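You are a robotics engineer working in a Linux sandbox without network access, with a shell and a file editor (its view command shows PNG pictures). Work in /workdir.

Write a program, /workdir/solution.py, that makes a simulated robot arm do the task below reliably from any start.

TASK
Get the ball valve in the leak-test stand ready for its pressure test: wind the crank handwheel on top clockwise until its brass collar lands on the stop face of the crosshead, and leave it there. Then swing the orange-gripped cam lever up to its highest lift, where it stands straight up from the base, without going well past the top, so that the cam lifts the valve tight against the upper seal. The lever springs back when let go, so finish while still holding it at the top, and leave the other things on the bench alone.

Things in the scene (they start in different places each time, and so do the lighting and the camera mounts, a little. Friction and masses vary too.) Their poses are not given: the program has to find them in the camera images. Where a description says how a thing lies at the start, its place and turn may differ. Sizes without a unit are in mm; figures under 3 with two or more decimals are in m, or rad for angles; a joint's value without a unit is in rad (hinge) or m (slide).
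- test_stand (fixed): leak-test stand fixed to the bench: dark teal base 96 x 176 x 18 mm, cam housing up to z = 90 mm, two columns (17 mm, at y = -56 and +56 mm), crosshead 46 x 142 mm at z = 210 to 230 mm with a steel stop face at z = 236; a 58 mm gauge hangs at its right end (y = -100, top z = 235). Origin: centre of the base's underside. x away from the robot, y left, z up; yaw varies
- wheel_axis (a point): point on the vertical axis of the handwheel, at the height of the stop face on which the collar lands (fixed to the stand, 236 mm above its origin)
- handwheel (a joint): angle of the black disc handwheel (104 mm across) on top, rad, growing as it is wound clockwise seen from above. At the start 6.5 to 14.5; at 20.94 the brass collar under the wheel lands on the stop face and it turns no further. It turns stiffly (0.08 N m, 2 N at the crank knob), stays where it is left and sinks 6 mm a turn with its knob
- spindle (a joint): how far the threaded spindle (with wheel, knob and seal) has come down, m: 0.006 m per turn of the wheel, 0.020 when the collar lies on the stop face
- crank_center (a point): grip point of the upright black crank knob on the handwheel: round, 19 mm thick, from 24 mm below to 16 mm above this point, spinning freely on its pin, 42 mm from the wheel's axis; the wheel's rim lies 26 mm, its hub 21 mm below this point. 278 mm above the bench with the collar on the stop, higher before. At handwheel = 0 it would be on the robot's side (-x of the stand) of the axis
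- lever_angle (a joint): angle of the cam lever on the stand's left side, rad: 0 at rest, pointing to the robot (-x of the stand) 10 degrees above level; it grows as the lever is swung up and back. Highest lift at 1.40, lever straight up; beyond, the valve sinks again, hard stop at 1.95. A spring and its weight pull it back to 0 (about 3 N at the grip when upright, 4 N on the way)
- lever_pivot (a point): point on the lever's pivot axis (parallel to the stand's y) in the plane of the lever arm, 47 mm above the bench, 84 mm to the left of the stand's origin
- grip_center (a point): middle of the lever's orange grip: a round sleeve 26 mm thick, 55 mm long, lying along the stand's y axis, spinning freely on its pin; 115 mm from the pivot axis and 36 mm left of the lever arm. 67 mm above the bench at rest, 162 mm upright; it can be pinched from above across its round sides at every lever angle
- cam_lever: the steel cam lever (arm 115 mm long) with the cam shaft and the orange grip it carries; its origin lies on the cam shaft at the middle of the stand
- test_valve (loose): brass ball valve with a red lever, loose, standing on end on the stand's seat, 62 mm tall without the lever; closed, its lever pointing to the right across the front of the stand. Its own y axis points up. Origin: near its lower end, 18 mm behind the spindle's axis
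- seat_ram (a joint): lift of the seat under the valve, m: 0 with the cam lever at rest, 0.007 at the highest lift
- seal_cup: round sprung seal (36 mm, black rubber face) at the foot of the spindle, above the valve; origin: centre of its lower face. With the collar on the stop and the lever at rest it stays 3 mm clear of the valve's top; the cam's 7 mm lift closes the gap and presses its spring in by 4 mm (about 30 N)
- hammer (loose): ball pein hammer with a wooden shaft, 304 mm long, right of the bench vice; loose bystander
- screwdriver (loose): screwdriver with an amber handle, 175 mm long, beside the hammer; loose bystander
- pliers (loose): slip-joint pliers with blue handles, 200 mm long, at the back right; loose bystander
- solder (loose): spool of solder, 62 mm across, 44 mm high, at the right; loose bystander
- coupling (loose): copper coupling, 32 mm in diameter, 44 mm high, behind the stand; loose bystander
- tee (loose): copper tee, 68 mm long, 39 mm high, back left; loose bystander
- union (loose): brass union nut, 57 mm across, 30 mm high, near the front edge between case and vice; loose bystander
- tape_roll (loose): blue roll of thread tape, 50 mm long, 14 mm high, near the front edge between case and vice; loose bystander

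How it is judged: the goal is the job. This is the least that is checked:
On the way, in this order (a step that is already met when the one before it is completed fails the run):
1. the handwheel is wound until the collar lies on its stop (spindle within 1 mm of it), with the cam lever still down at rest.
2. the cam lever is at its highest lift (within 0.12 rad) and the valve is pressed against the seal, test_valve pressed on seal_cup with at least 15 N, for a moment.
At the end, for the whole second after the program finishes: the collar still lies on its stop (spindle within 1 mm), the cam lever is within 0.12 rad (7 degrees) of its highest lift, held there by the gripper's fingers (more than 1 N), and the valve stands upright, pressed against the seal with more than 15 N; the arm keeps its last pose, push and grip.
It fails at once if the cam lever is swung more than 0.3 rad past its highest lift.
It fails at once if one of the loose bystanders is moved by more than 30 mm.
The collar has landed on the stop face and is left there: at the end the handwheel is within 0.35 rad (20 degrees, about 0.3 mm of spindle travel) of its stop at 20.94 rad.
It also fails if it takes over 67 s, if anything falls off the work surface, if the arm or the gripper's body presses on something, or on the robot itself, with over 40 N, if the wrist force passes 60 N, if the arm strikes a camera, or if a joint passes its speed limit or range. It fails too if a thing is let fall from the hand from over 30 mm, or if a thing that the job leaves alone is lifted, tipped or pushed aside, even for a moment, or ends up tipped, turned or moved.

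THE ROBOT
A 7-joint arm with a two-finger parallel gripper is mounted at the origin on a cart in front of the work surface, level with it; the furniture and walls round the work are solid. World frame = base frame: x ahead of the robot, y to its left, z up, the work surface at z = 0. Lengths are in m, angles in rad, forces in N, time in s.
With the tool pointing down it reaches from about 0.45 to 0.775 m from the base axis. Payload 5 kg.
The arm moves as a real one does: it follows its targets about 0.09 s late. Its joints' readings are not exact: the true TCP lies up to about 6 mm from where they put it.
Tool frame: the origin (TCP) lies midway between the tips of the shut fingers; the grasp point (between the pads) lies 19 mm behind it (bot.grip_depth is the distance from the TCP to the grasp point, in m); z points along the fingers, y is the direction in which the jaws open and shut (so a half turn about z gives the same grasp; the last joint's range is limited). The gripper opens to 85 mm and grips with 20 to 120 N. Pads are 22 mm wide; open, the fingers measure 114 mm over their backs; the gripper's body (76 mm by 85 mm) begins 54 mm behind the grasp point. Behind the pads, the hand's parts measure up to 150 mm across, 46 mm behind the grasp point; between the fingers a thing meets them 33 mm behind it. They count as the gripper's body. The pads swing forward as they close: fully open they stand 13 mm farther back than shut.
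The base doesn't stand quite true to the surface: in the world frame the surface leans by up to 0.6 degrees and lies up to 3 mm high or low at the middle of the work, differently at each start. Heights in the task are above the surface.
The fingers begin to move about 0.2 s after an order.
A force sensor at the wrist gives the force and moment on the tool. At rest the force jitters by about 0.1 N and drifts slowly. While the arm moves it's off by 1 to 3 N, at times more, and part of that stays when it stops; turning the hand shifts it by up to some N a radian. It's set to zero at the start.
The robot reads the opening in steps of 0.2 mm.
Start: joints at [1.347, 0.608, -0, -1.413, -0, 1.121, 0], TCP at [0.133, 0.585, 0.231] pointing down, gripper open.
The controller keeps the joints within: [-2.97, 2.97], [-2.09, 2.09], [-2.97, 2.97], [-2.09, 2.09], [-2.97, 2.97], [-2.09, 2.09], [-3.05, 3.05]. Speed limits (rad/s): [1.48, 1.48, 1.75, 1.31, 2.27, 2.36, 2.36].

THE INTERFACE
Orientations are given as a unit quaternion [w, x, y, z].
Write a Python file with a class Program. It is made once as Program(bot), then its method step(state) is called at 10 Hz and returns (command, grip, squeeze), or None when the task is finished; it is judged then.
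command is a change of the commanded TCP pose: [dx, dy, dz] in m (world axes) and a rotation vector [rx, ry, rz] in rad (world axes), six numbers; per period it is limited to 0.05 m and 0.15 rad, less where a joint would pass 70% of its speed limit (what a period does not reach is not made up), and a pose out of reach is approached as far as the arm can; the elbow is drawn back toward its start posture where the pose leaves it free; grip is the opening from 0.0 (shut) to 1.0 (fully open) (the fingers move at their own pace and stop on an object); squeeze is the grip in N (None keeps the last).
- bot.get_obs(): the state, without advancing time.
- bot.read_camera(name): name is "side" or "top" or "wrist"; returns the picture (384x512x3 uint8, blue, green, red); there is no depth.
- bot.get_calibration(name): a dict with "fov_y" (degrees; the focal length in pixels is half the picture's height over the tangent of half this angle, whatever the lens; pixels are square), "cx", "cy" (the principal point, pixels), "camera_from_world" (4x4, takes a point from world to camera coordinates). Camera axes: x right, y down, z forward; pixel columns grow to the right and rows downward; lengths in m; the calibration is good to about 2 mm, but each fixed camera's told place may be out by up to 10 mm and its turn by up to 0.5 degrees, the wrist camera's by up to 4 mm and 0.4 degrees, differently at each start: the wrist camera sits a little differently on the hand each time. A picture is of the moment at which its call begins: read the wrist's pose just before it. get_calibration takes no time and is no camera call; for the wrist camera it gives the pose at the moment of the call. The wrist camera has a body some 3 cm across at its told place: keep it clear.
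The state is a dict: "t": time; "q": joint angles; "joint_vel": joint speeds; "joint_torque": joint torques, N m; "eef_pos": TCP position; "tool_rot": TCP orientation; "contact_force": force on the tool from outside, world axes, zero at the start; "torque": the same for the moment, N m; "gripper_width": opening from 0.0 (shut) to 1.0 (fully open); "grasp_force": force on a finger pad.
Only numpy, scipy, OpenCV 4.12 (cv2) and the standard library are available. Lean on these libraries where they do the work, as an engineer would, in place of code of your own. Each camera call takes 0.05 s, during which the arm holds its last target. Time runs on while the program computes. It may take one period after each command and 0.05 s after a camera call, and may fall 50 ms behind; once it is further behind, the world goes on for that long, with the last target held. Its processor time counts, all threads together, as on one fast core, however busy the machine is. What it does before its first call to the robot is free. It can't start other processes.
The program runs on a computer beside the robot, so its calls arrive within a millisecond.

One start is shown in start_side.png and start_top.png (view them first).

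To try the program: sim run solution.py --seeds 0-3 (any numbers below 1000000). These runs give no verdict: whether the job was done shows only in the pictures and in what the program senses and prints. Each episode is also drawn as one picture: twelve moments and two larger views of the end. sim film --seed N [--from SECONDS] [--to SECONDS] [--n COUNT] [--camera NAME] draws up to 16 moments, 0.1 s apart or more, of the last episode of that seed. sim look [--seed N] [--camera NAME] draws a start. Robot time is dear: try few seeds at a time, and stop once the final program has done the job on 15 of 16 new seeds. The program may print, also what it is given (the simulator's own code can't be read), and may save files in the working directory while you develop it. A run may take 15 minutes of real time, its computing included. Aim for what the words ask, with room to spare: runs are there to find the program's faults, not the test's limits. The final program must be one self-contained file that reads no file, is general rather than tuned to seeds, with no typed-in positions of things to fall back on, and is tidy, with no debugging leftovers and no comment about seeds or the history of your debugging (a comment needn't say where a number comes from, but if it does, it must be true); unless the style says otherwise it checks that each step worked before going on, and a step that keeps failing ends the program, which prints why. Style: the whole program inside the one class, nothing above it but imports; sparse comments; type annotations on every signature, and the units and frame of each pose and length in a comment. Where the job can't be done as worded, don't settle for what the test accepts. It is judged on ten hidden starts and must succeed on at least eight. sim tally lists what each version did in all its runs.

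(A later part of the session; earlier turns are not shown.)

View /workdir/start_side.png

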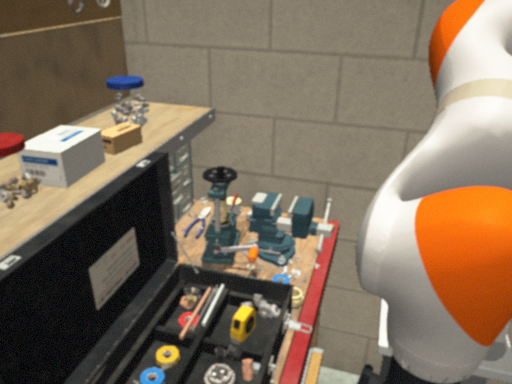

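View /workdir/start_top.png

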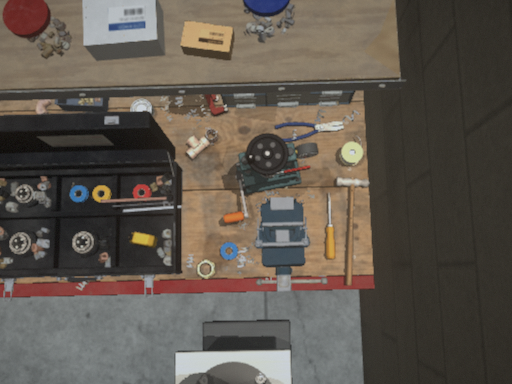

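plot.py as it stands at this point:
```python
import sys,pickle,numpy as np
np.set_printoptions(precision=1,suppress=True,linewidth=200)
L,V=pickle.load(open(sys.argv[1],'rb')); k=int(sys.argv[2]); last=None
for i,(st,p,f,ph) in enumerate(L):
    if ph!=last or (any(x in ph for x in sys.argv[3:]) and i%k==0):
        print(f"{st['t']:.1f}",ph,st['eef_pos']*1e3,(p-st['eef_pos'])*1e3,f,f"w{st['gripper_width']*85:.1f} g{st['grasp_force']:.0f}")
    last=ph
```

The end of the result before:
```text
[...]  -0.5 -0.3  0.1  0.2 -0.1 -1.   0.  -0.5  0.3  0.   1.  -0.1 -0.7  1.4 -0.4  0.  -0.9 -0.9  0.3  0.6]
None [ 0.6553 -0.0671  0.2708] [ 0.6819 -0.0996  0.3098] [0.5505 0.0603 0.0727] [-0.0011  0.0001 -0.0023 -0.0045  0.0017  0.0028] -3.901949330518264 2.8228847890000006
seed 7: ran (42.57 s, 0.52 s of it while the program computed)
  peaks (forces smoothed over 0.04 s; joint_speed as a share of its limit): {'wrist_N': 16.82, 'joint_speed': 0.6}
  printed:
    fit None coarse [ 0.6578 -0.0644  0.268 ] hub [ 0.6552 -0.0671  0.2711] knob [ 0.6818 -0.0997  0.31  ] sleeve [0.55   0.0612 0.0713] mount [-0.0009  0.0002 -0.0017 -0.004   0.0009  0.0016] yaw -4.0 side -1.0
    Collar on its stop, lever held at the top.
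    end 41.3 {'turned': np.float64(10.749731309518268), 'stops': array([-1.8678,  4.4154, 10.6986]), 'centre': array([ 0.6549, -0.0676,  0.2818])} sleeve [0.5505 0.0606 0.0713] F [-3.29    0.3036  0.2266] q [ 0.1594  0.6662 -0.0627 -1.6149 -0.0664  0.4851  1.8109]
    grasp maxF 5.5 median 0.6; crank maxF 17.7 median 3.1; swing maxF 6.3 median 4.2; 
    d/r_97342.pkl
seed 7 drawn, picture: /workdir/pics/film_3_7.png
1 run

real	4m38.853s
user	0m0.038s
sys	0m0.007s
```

```bash
cd /workdir; python3 plot.py d/r_97342.pkl 2 grasp crank swing release
```

View /workdir/pics/film_3_7.png

```text
0.0 find_stand/settle [133.2 585.  231.3] [0. 0. 0.] [0. 0. 0.] w85.1 g0
0.1  [133.2 585.  231.3] [-0.  -0.   8.3] [ 0.1 -0.1 -0.1] w85.1 g0
1.2 wind_wheel/survey/move [133.2 585.4 442.4] [ 1.7 -0.7  7.6] [ 0.6 -0.4  1.8] w85.1 g0
4.6 wind_wheel/survey/settle [626.6 -24.9 450. ] [-0.  -1.7  0. ] [-0.5 -0.3 -0.2] w85.1 g0
5.0 wind_wheel/survey/move [626.6 -26.6 450. ] [ 0.1 -0.1 -0.6] [-0.3 -0.3  0.2] w85.1 g0
6.5 wind_wheel/survey/settle [631.7 -32.8 400.6] [ 0.1 -0.1 -0.6] [-0.3 -0.7 -0.1] w85.1 g0
6.9 wind_wheel/survey/move [631.8 -32.9 400. ] [ 0.3 -0.4 -0.4] [-0.1 -0.   0.7] w85.1 g0
8.3 wind_wheel/survey/settle [657.4 -64.  370.3] [ 0.3 -0.4 -0.3] [-0.7 -0.7  0.1] w85.1 g0
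8.7 wind_wheel/move [657.8 -64.4 370. ] [ 1.7 -2.3 -2.3] [-0.6 -0.2  0.1] w85.1 g0
9.6 wind_wheel/grasp/settle [680.3 -97.5 337. ] [ 1.5 -2.2 -2. ] [-0.3 -0.  -0.3] w55.9 g0
9.7 wind_wheel/grasp/settle [681.6 -99.5 335.1] [ 0.2 -0.2 -0.1] [-0.6 -0.8 -0.2] w55.9 g0
9.9 wind_wheel/grasp [681.8 -99.7 335. ] [ 0.   0.  -0.7] [0. 0. 0.] w55.9 g0
10.1 wind_wheel/grasp [681.8 -99.7 333.7] [-0.   0.  -4.7] [-0.   0.1 -0.1] w55.9 g0
10.3 wind_wheel/grasp [681.8 -99.7 328. ] [-0.   0.  -8.3] [-0.1  0.1 -0.4] w55.9 g0
10.5 wind_wheel/grasp [681.8 -99.7 318.3] [ -0.    0.  -10.4] [0.1 0.  0.1] w55.9 g0
10.7 wind_wheel/grasp [681.8 -99.7 306.6] [ -0.    0.  -10.3] [-0.6  0.2  0.1] w55.9 g0
10.9 wind_wheel/grasp [681.8 -99.7 295.1] [-0.   0.  -8.3] [ 0.5  0.4 -0.4] w55.9 g0
11.1 wind_wheel/grasp [681.8 -99.7 286.2] [ 0.   0.  -4.6] [ 0.1  0.4 -0.7] w55.9 g0
11.3 wind_wheel/grasp/settle [681.8 -99.7 281.6] [ 0.  -0.  -0.6] [ 0.4 -0.4 -0.2] w55.9 g0
11.5 wind_wheel/grasp/settle [681.8 -99.7 281. ] [ 0. -0. -0.] [ 0.4 -0.4 -0.3] w55.9 g0
11.6 wind_wheel/grasp/relax [681.8 -99.7 281. ] [ 0.  0. -0.] [0. 0. 0.] w55.9 g0
11.7 wind_wheel/grasp/relax [681.8 -99.7 281. ] [ 0. -0.  0.] [ 0.4 -0.3  0.5] w55.9 g0
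11.9 wind_wheel/grasp/relax [681.8 -99.7 281. ] [0. 0. 0.] [0.3 0.1 0.1] w42.8 g0
12.1 wind_wheel/grasp/relax [682.1 -99.9 281.2] [-0.1  0.2 -0.1] [ 2.2 -1.6  1. ] w18.0 g32
12.3 wind_wheel/grasp/relax [682.1 -99.9 281.2] [-0.   0.1 -0. ] [ 1.6 -1.4  1.3] w18.0 g32
12.5 wind_wheel/grasp/relax [682.1 -99.9 281.2] [ 0.   0.1 -0. ] [ 0.6 -0.6  0.4] w18.0 g32
12.7 wind_wheel/grasp/relax [682.1 -99.9 281.2] [ 0.  0. -0.] [ 0.5 -0.5  0.3] w18.0 g32
12.9 wind_wheel/grasp/relax [682.1 -99.9 281.2] [0. 0. 0.] [ 0.2 -0.2  0.1] w18.0 g32
13.0 wind_wheel/crank [682.1 -99.9 281.2] [-0.6 -0.5 -0. ] [ 0.3 -0.2  0.1] w18.0 g32
13.1 wind_wheel/crank [ 682.  -100.1  281.2] [-1.9 -1.4 -0.1] [ 1.9  1.3 -0.3] w18.0 g32
13.3 wind_wheel/crank [ 679.7 -101.8  281.1] [-4.6 -2.8 -0.1] [ 2.5  0.4 -0.9] w18.0 g32
13.5 wind_wheel/crank [ 674.3 -105.   280.9] [-7.7 -3.  -0.2] [ 2.   0.3 -1.9] w18.0 g32
13.7 wind_wheel/crank [ 665.6 -108.2  280.5] [-8.9 -1.2 -0.3] [ 1.8 -0.5 -3.1] w18.0 g32
13.9 wind_wheel/crank [ 655.6 -109.5  280.1] [-9.   0.9 -0.3] [ 2.2 -1.2 -2.7] w18.0 g32
14.1 wind_wheel/crank [ 645.6 -108.4  279.8] [-8.5  3.1 -0.3] [ 1.2 -1.4 -1.8] w18.0 g32
14.3 wind_wheel/crank [ 636.2 -104.9  279.5] [-7.6  5.  -0.3] [ 0.9 -1.6 -1.6] w18.0 g32
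14.5 wind_wheel/crank [627.9 -99.3 279.1] [-6.2  6.7 -0.3] [-0.1 -2.3 -1.2] w18.0 g32
14.7 wind_wheel/crank [621.1 -91.9 278.9] [-4.4  8.  -0.2] [-0.8 -2.8  0.4] w18.0 g32
14.9 wind_wheel/crank [616.3 -83.1 278.6] [-2.4  8.8 -0.2] [-1.3 -2.3  1.5] w18.0 g32
15.1 wind_wheel/crank [613.7 -73.4 278.5] [-0.3  9.1 -0.2] [-1.7 -2.2  1.2] w18.0 g32
15.3 wind_wheel/crank [613.4 -63.3 278.3] [ 1.8  8.9 -0.1] [-2.  -1.9  1.7] w18.0 g32
15.5 wind_wheel/crank [615.6 -53.5 278.2] [ 3.8  8.2 -0.1] [-3.3 -0.6  1.7] w18.0 g32
15.7 wind_wheel/crank [620.1 -44.5 278. ] [ 5.7  7.1 -0.2] [-2.3 -1.1  1.7] w18.0 g32
15.9 wind_wheel/crank [626.6 -36.8 277.9] [ 7.2  5.5 -0.2] [-2.3 -0.6  2.3] w18.0 g33
16.1 wind_wheel/crank [634.7 -30.9 277.9] [ 8.2  3.6 -0.1] [-2.6  0.1  3.1] w18.0 g33
16.3 wind_wheel/crank [644.  -27.1 277.8] [ 8.9  1.5 -0.2] [-2.7 -0.2  1.9] w18.0 g33
16.5 wind_wheel/crank [653.9 -25.7 277.7] [ 8.7 -0.6 -0.1] [-2.7  0.7  2.9] w18.0 g33
16.7 wind_wheel/crank [663.1 -26.5 277.6] [ 5.4 -1.3 -0. ] [-2.6  0.   2.3] w18.0 g33
16.9 wind_wheel/crank [668.8 -28.1 277.5] [ 3.  -1.1  0. ] [-3.1  0.4  1.1] w18.0 g32
17.1 wind_wheel/crank [671.9 -29.3 277.5] [ 1.7 -0.8  0. ] [-2.5  0.9  0.2] w18.0 g32
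17.3 wind_wheel/crank [673.5 -30.1 277.5] [ 1.1 -0.6  0. ] [-2.1  1.   0.5] w18.0 g32
17.5 wind_wheel/crank [674.6 -30.6 277.5] [ 1.1 -0.6  0. ] [-2.3  1.4 -0.5] w18.0 g32
17.7 wind_wheel/crank [675.7 -31.2 277.5] [ 1.  -0.6  0. ] [-2.1  1.6  0. ] w18.0 g32
17.9 wind_wheel/crank [676.7 -31.8 277.5] [ 1.  -0.6  0. ] [-2.2  2.3  0. ] w18.0 g32
18.1 wind_wheel/crank [677.7 -32.4 277.4] [ 1.  -0.7  0. ] [-2.3  1.7  0.3] w18.0 g32
18.3 wind_wheel/crank [678.7 -33.  277.4] [ 1.  -0.7  0. ] [-2.2  1.7  0.2] w18.0 g32
18.5 wind_wheel/crank [679.6 -33.7 277.4] [ 1.  -0.7  0. ] [-2.   1.9 -0. ] w18.0 g32
18.7 wind_wheel/crank [680.6 -34.4 277.4] [ 0.9 -0.8  0. ] [-2.1  2.   0.1] w18.0 g32
18.9 wind_wheel/crank [681.5 -35.1 277.4] [ 0.9 -0.8  0. ] [-2.1  2.1  0.2] w18.0 g32
19.1 wind_wheel/crank [682.4 -35.9 277.3] [ 1.1 -1.  -0. ] [-1.7  1.7 -0.4] w18.0 g32
19.3 wind_wheel/crank [683.7 -37.  277.3] [ 1.6 -1.6 -0. ] [-1.7  2.   0.1] w18.0 g32
19.5 wind_wheel/crank [685.5 -38.7 277.3] [ 2.3 -2.7 -0.1] [-1.8  2.7 -0.3] w18.0 g32
19.7 wind_wheel/crank [688.1 -41.7 277.2] [ 3.  -4.5 -0.1] [-1.   2.6  0.4] w18.0 g32
19.9 wind_wheel/crank [691.5 -46.8 277.1] [ 3.3 -7.5 -0.2] [-0.4  3.9  0. ] w18.0 g32
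20.1 wind_wheel/crank [695.2 -55.2 276.9] [ 1.7 -9.  -0.2] [1.1 4.5 0. ] w18.0 g32
20.3 wind_wheel/crank [697.  -65.1 276.6] [-0.4 -9.1 -0.2] [ 1.9  3.7 -1.3] w18.0 g32
20.5 wind_wheel/crank [696.5 -75.1 276.3] [-2.6 -8.7 -0.2] [ 3.2  2.3 -1.4] w18.0 g32
20.7 wind_wheel/crank [693.6 -84.8 276. ] [-4.5 -7.9 -0.3] [ 2.7  1.5 -2.2] w18.0 g32
20.9 wind_wheel/crank [688.4 -93.4 275.6] [-6.3 -6.5 -0.2] [ 2.3  1.8 -2.6] w18.0 g32
21.1 wind_wheel/crank [ 681.3 -100.6  275.2] [-7.6 -4.8 -0.3] [ 2.4  0.8 -2.8] w18.0 g32
21.3 wind_wheel/crank [ 672.7 -105.8  274.8] [-8.5 -2.9 -0.3] [ 2.4  0.3 -2.6] w18.0 g32
21.5 wind_wheel/crank [ 663.2 -108.8  274.4] [-9.  -0.7 -0.3] [ 2.   0.1 -2.7] w18.0 g32
21.7 wind_wheel/crank [ 653.1 -109.5  274.1] [-8.9  1.4 -0.3] [ 1.9 -1.2 -2.3] w18.0 g32
21.9 wind_wheel/crank [ 643.3 -107.7  273.7] [-8.3  3.5 -0.3] [ 1.9 -0.2 -1.9] w18.0 g32
22.1 wind_wheel/crank [ 634.1 -103.7  273.4] [-7.3  5.4 -0.3] [ 1.8 -1.6 -1.5] w18.0 g32
22.3 wind_wheel/crank [626.1 -97.7 273.1] [-5.8  7.  -0.2] [ 0.7 -1.9 -0.4] w18.0 g32
22.5 wind_wheel/crank [619.8 -89.9 272.8] [-4.   8.2 -0.2] [-0.6 -2.3  0. ] w18.0 g32
22.7 wind_wheel/crank [615.5 -80.8 272.6] [-2.   8.9 -0.2] [-1.4 -2.6  0.1] w18.0 g32
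22.9 wind_wheel/crank [613.4 -71.  272.4] [ 0.2  9.1 -0.2] [-1.9 -1.9  1.7] w18.0 g32
23.1 wind_wheel/crank [613.8 -60.9 272.3] [ 2.3  8.8 -0.2] [-2.4 -1.3  1.2] w18.0 g32
23.3 wind_wheel/crank [616.5 -51.2 272.1] [ 4.3  8.  -0.2] [-2.8 -1.2  1.2] w18.0 g32
23.5 wind_wheel/crank [621.5 -42.5 272. ] [ 6.   6.7 -0.2] [-2.2 -1.1  2.1] w18.0 g32
23.7 wind_wheel/crank [628.4 -35.2 271.9] [ 7.4  5.1 -0.1] [-2.5 -0.8  2.6] w18.0 g32
23.9 wind_wheel/crank [636.8 -29.8 271.8] [ 8.4  3.2 -0.2] [-2.8 -0.2  2.2] w18.0 g32
24.1 wind_wheel/crank [646.3 -26.6 271.8] [ 8.9  1.1 -0.1] [-2.1 -0.5  3.1] w18.0 g32
24.3 wind_wheel/crank [656.3 -25.7 271.7] [ 8.1 -0.9 -0.1] [-2.8  0.6  3.1] w18.0 g33
24.5 wind_wheel/crank [664.8 -26.9 271.6] [ 4.7 -1.4 -0. ] [-2.5 -0.2  1.4] w18.0 g32
24.7 wind_wheel/crank [669.7 -28.4 271.6] [ 2.6 -1.1  0. ] [-2.6  0.4  1.2] w18.0 g32
24.9 wind_wheel/crank [672.4 -29.5 271.5] [ 1.5 -0.7  0.1] [-1.8  1.2  0.5] w18.0 g32
25.1 wind_wheel/crank [673.9 -30.2 271.5] [ 1.1 -0.6  0.1] [-2.3  1.2  0.2] w18.0 g32
25.3 wind_wheel/crank [675.  -30.7 271.5] [ 1.1 -0.6  0. ] [-2.2  1.6 -0.1] w18.0 g32
25.5 wind_wheel/crank [676.  -31.3 271.5] [ 1.  -0.6  0.1] [-2.2  2.   0.6] w18.0 g32
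25.7 wind_wheel/crank [677.  -31.9 271.5] [ 1.  -0.7  0. ] [-2.1  1.6 -0.1] w18.0 g32
25.9 wind_wheel/crank [678.  -32.5 271.5] [ 1.  -0.7  0. ] [-2.2  1.9 -0.4] w18.0 g32
26.1 wind_wheel/crank [678.7 -32.9 271.4] [ 1.2 -0.9  0.1] [-7.7  5.1  2.4] w18.0 g33
26.2 wind_wheel/crank/settle [678.9 -33.1 271.4] [ 1.  -0.8  0.1] [-12.    7.5   3.8] w18.0 g33
26.3 wind_wheel/crank/settle [679.1 -33.1 271.4] [ 0.9 -0.7  0.1] [-14.1   8.9   4.5] w18.0 g33
26.5 wind_wheel/crank/settle [679.1 -33.1 271.4] [ 0.9 -0.8  0.1] [-14.4   9.3   4.4] w18.0 g33
26.6 wind_wheel/crank/relax [679.1 -33.1 271.4] [ 0.5 -0.5  0.2] [-14.3   9.3   4.6] w18.0 g33
26.7 wind_wheel/crank/relax [679.  -33.  271.5] [ 0.1 -0.3  0.3] [-11.8   8.2   2.6] w18.0 g33
26.9 wind_wheel/crank/relax [678.7 -32.9 271.5] [ 0.1 -0.1  0.1] [-5.3  4.7 -2.4] w18.0 g32
27.1 wind_wheel/crank/relax [678.5 -32.8 271.5] [ 0.1 -0.1  0.1] [-2.5  2.7 -1.7] w18.0 g32
27.2 wind_wheel/release [678.5 -32.7 271.5] [ 0.1 -0.1  0.1] [-1.6  1.8 -1.4] w18.0 g32
27.3 wind_wheel/release [678.5 -32.7 271.5] [ 0.1 -0.1  0.1] [-1.4  1.9 -1.1] w18.0 g32
27.5 wind_wheel/release [678.6 -32.8 271.5] [ 0. -0.  0.] [-0.4  0.7  0.1] w31.2 g0
27.7 wind_wheel/move [678.6 -32.8 271.6] [-0.  -0.   4.9] [-0.6  0.6 -0.2] w55.9 g0
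28.3 raise_lever/move [678.8 -32.8 340.6] [-2.2  2.   4.4] [-0.   1.   1.3] w55.9 g0
30.4 raise_lever/settle [549.8  61.2 213.8] [ 0.1  0.  -3.8] [-0.3  0.7 -0.5] w85.1 g0
30.8 raise_lever/move [550.   61.2 210. ] [ 0.   0.2 -5. ] [-0.4  0.6  0.5] w85.1 g0
31.6 raise_lever/grasp/settle [550.6  64.4 114.2] [ 0.2  0.2 -4.6] [-0.6  0.5 -1.1] w55.9 g0
31.8 raise_lever/grasp/settle [550.8  64.5 109.6] [0.1 0.  0. ] [-0.3  0.5  0.5] w55.9 g0
31.9 raise_lever/grasp [550.8  64.5 109.6] [ 0.  -0.  -0.7] [0. 0. 0.] w55.9 g0
32.0 raise_lever/grasp [550.8  64.5 109.4] [-0.  -0.  -2.5] [ 0.3 -0.3  0.3] w55.9 g0
32.2 raise_lever/grasp [550.9  64.6 106. ] [-0.  -0.  -6.8] [-0.   0.3  0.1] w55.9 g0
32.4 raise_lever/grasp [550.9  64.6  97.9] [-0.  -0.  -9.8] [-0.2 -0.2  0.2] w55.9 g0
32.6 raise_lever/grasp [550.8  64.6  86.8] [ -0.   -0.  -10.8] [-0.4  0.3 -0.4] w55.9 g0
32.8 raise_lever/grasp [550.8  64.6  74.6] [-0.  -0.  -9.7] [ 0.   0.  -0.6] w55.9 g0
33.0 raise_lever/grasp [550.8  64.6  64. ] [ 0.  -0.  -6.7] [ 0.6  0.4 -0.1] w55.9 g0
33.2 raise_lever/grasp [550.8  64.5  56.9] [ 0.   0.  -2.4] [ 0.5 -0.  -0.3] w55.9 g0
33.3 raise_lever/grasp/settle [550.8  64.5  55.2] [ 0.   0.  -0.6] [ 0.5 -0.3  0.1] w55.9 g0
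33.4 raise_lever/grasp/settle [550.8  64.5  54.6] [ 0.   0.  -0.1] [ 0.6 -0.1  0.1] w55.9 g0
33.6 raise_lever/grasp/relax [550.8  64.6  54.6] [ 0. -0. -0.] [0. 0. 0.] w55.9 g0
33.8 raise_lever/grasp/relax [550.8  64.6  54.6] [ 0.  0. -0.] [ 0.1  0.4 -0.4] w55.9 g0
34.0 raise_lever/grasp/relax [550.8  64.6  54.5] [ 0.  0. -0.] [ 0.2  0.4 -0.3] w28.0 g0
34.2 raise_lever/grasp/relax [551.4  64.6  54.7] [-0.3 -0.  -0.2] [ 4.7 -0.   0.1] w24.9 g36
34.4 raise_lever/grasp/relax [551.5  64.6  54.7] [-0.2  0.  -0.1] [2.1 0.1 0.6] w24.9 g36
34.6 raise_lever/grasp/relax [551.5  64.6  54.7] [-0.1  0.  -0.1] [1.3 0.3 0.8] w24.9 g36
34.8 raise_lever/grasp/relax [551.5  64.6  54.7] [-0.1  0.  -0. ] [0.8 0.1 0.9] w24.9 g36
35.0 raise_lever/swing [551.5  64.6  54.7] [-0.1  0.   0.1] [0.3 0.1 0.5] w24.9 g36
35.2 raise_lever/swing [551.6  64.6  54.9] [ 0.2 -0.   0.9] [ 0.9  0.  -1.7] w24.9 g36
35.4 raise_lever/swing [551.8  64.6  56. ] [ 0.5 -0.   1.9] [ 0.6 -0.2 -3.8] w24.9 g36
35.6 raise_lever/swing [552.3  64.5  58.1] [ 0.8 -0.   2.8] [-0.5  0.2 -3.9] w24.9 g36
35.8 raise_lever/swing [553.1  64.4  61.2] [ 1.2 -0.   3.6] [-1.5 -0.1 -3.7] w24.9 g36
36.0 raise_lever/swing [554.3  64.3  65.2] [ 1.6 -0.1  4.4] [-2.2  0.  -4.2] w24.9 g36
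36.2 raise_lever/swing [555.9  64.2  70.1] [ 2.2 -0.1  5. ] [-2.1 -0.5 -2.9] w24.9 g36
36.4 raise_lever/swing [558.   64.   75.6] [ 2.7 -0.1  5.6] [-2.8  0.1 -3.4] w24.9 g36
36.6 raise_lever/swing [560.7  63.8  81.8] [ 3.3 -0.2  6. ] [-4.  -0.6 -2.9] w24.9 g36
36.8 raise_lever/swing [564.2  63.5  88.5] [ 4.  -0.2  6.3] [-4.2 -0.4 -2.1] w24.9 g36
37.0 raise_lever/swing [568.3  63.2  95.4] [ 4.7 -0.3  6.5] [-4.4  0.3 -2.4] w24.9 g36
37.2 raise_lever/swing [573.3  62.9 102.5] [ 5.4 -0.3  6.4] [-4.4 -0.3 -2.6] w24.9 g36
37.4 raise_lever/swing [578.9  62.5 109.5] [ 6.1 -0.4  6.3] [-4.5  1.  -1.9] w24.9 g36
37.6 raise_lever/swing [585.3  62.  116.3] [ 6.6 -0.4  5.9] [-5.8  0.5 -2.3] w24.9 g36
37.8 raise_lever/swing [592.4  61.5 122.7] [ 7.1 -0.4  5.5] [-5.1  1.1 -1.1] w24.9 g36
38.0 raise_lever/swing [599.9  61.1 128.5] [ 7.4 -0.5  4.9] [-5.7  0.6 -0.6] w24.9 g36
38.2 raise_lever/swing [607.8  60.5 133.8] [ 7.5 -0.5  4.3] [-4.8  1.1 -1.2] w24.9 g36
38.4 raise_lever/swing [615.9  60.  138.3] [ 7.5 -0.5  3.6] [-4.7  0.6 -0.7] w24.9 g36
38.6 raise_lever/swing [623.9  59.5 142.1] [ 7.3 -0.5  2.9] [-4.6  0.7 -0.6] w24.9 g36
38.8 raise_lever/swing [631.8  59.  145.1] [ 7.  -0.5  2.3] [-4.   1.1  0.3] w24.9 g36
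39.0 raise_lever/swing [639.3  58.5 147.5] [ 6.5 -0.5  1.7] [-4.7  1.  -0.9] w24.9 g36
39.2 raise_lever/swing [646.3  58.1 149.2] [ 5.9 -0.4  1.2] [-3.9  1.6  0.8] w24.9 g36
39.4 raise_lever/swing [652.6  57.7 150.5] [ 5.1 -0.3  0.9] [-4.   1.6  0.9] w24.9 g36
39.6 raise_lever/swing [658.   57.4 151.3] [ 4.3 -0.3  0.5] [-3.7  1.1 -0.4] w24.9 g36
39.8 raise_lever/swing [662.6  57.1 151.7] [ 3.5 -0.3  0.3] [-3.4  0.2  0.6] w24.9 g36
40.0 raise_lever/swing [666.2  56.9 152. ] [ 2.6 -0.2  0.2] [-3.5  1.   0.6] w24.9 g36
40.2 raise_lever/swing [668.8  56.8 152.1] [ 1.6 -0.1  0.1] [-3.   1.2 -0.3] w24.9 g36
40.4 raise_lever/swing [670.3  56.7 152.2] [ 0.7 -0.   0.1] [-3.2  0.7 -0.1] w24.9 g36
40.6 raise_lever/swing [670.8  56.7 152.2] [0.2 0.  0.1] [-2.9  0.5 -0.3] w24.9 g36
40.8 raise_lever/swing [670.8  56.7 152.2] [ 0.2 -0.   0.1] [-3.3  0.2 -0.3] w24.9 g36
41.0 raise_lever/swing [670.8  56.7 152.2] [ 0.2 -0.   0.1] [-3.1  0.   0. ] w24.9 g36
41.2 raise_lever/swing [670.8  56.7 152.2] [0.2 0.  0.1] [-3.   0.2  0.1] w24.9 g36
41.3  [670.8  56.7 152.2] [0.2 0.  0.1] [-3.3  0.3  0.2] w24.9 g36
```

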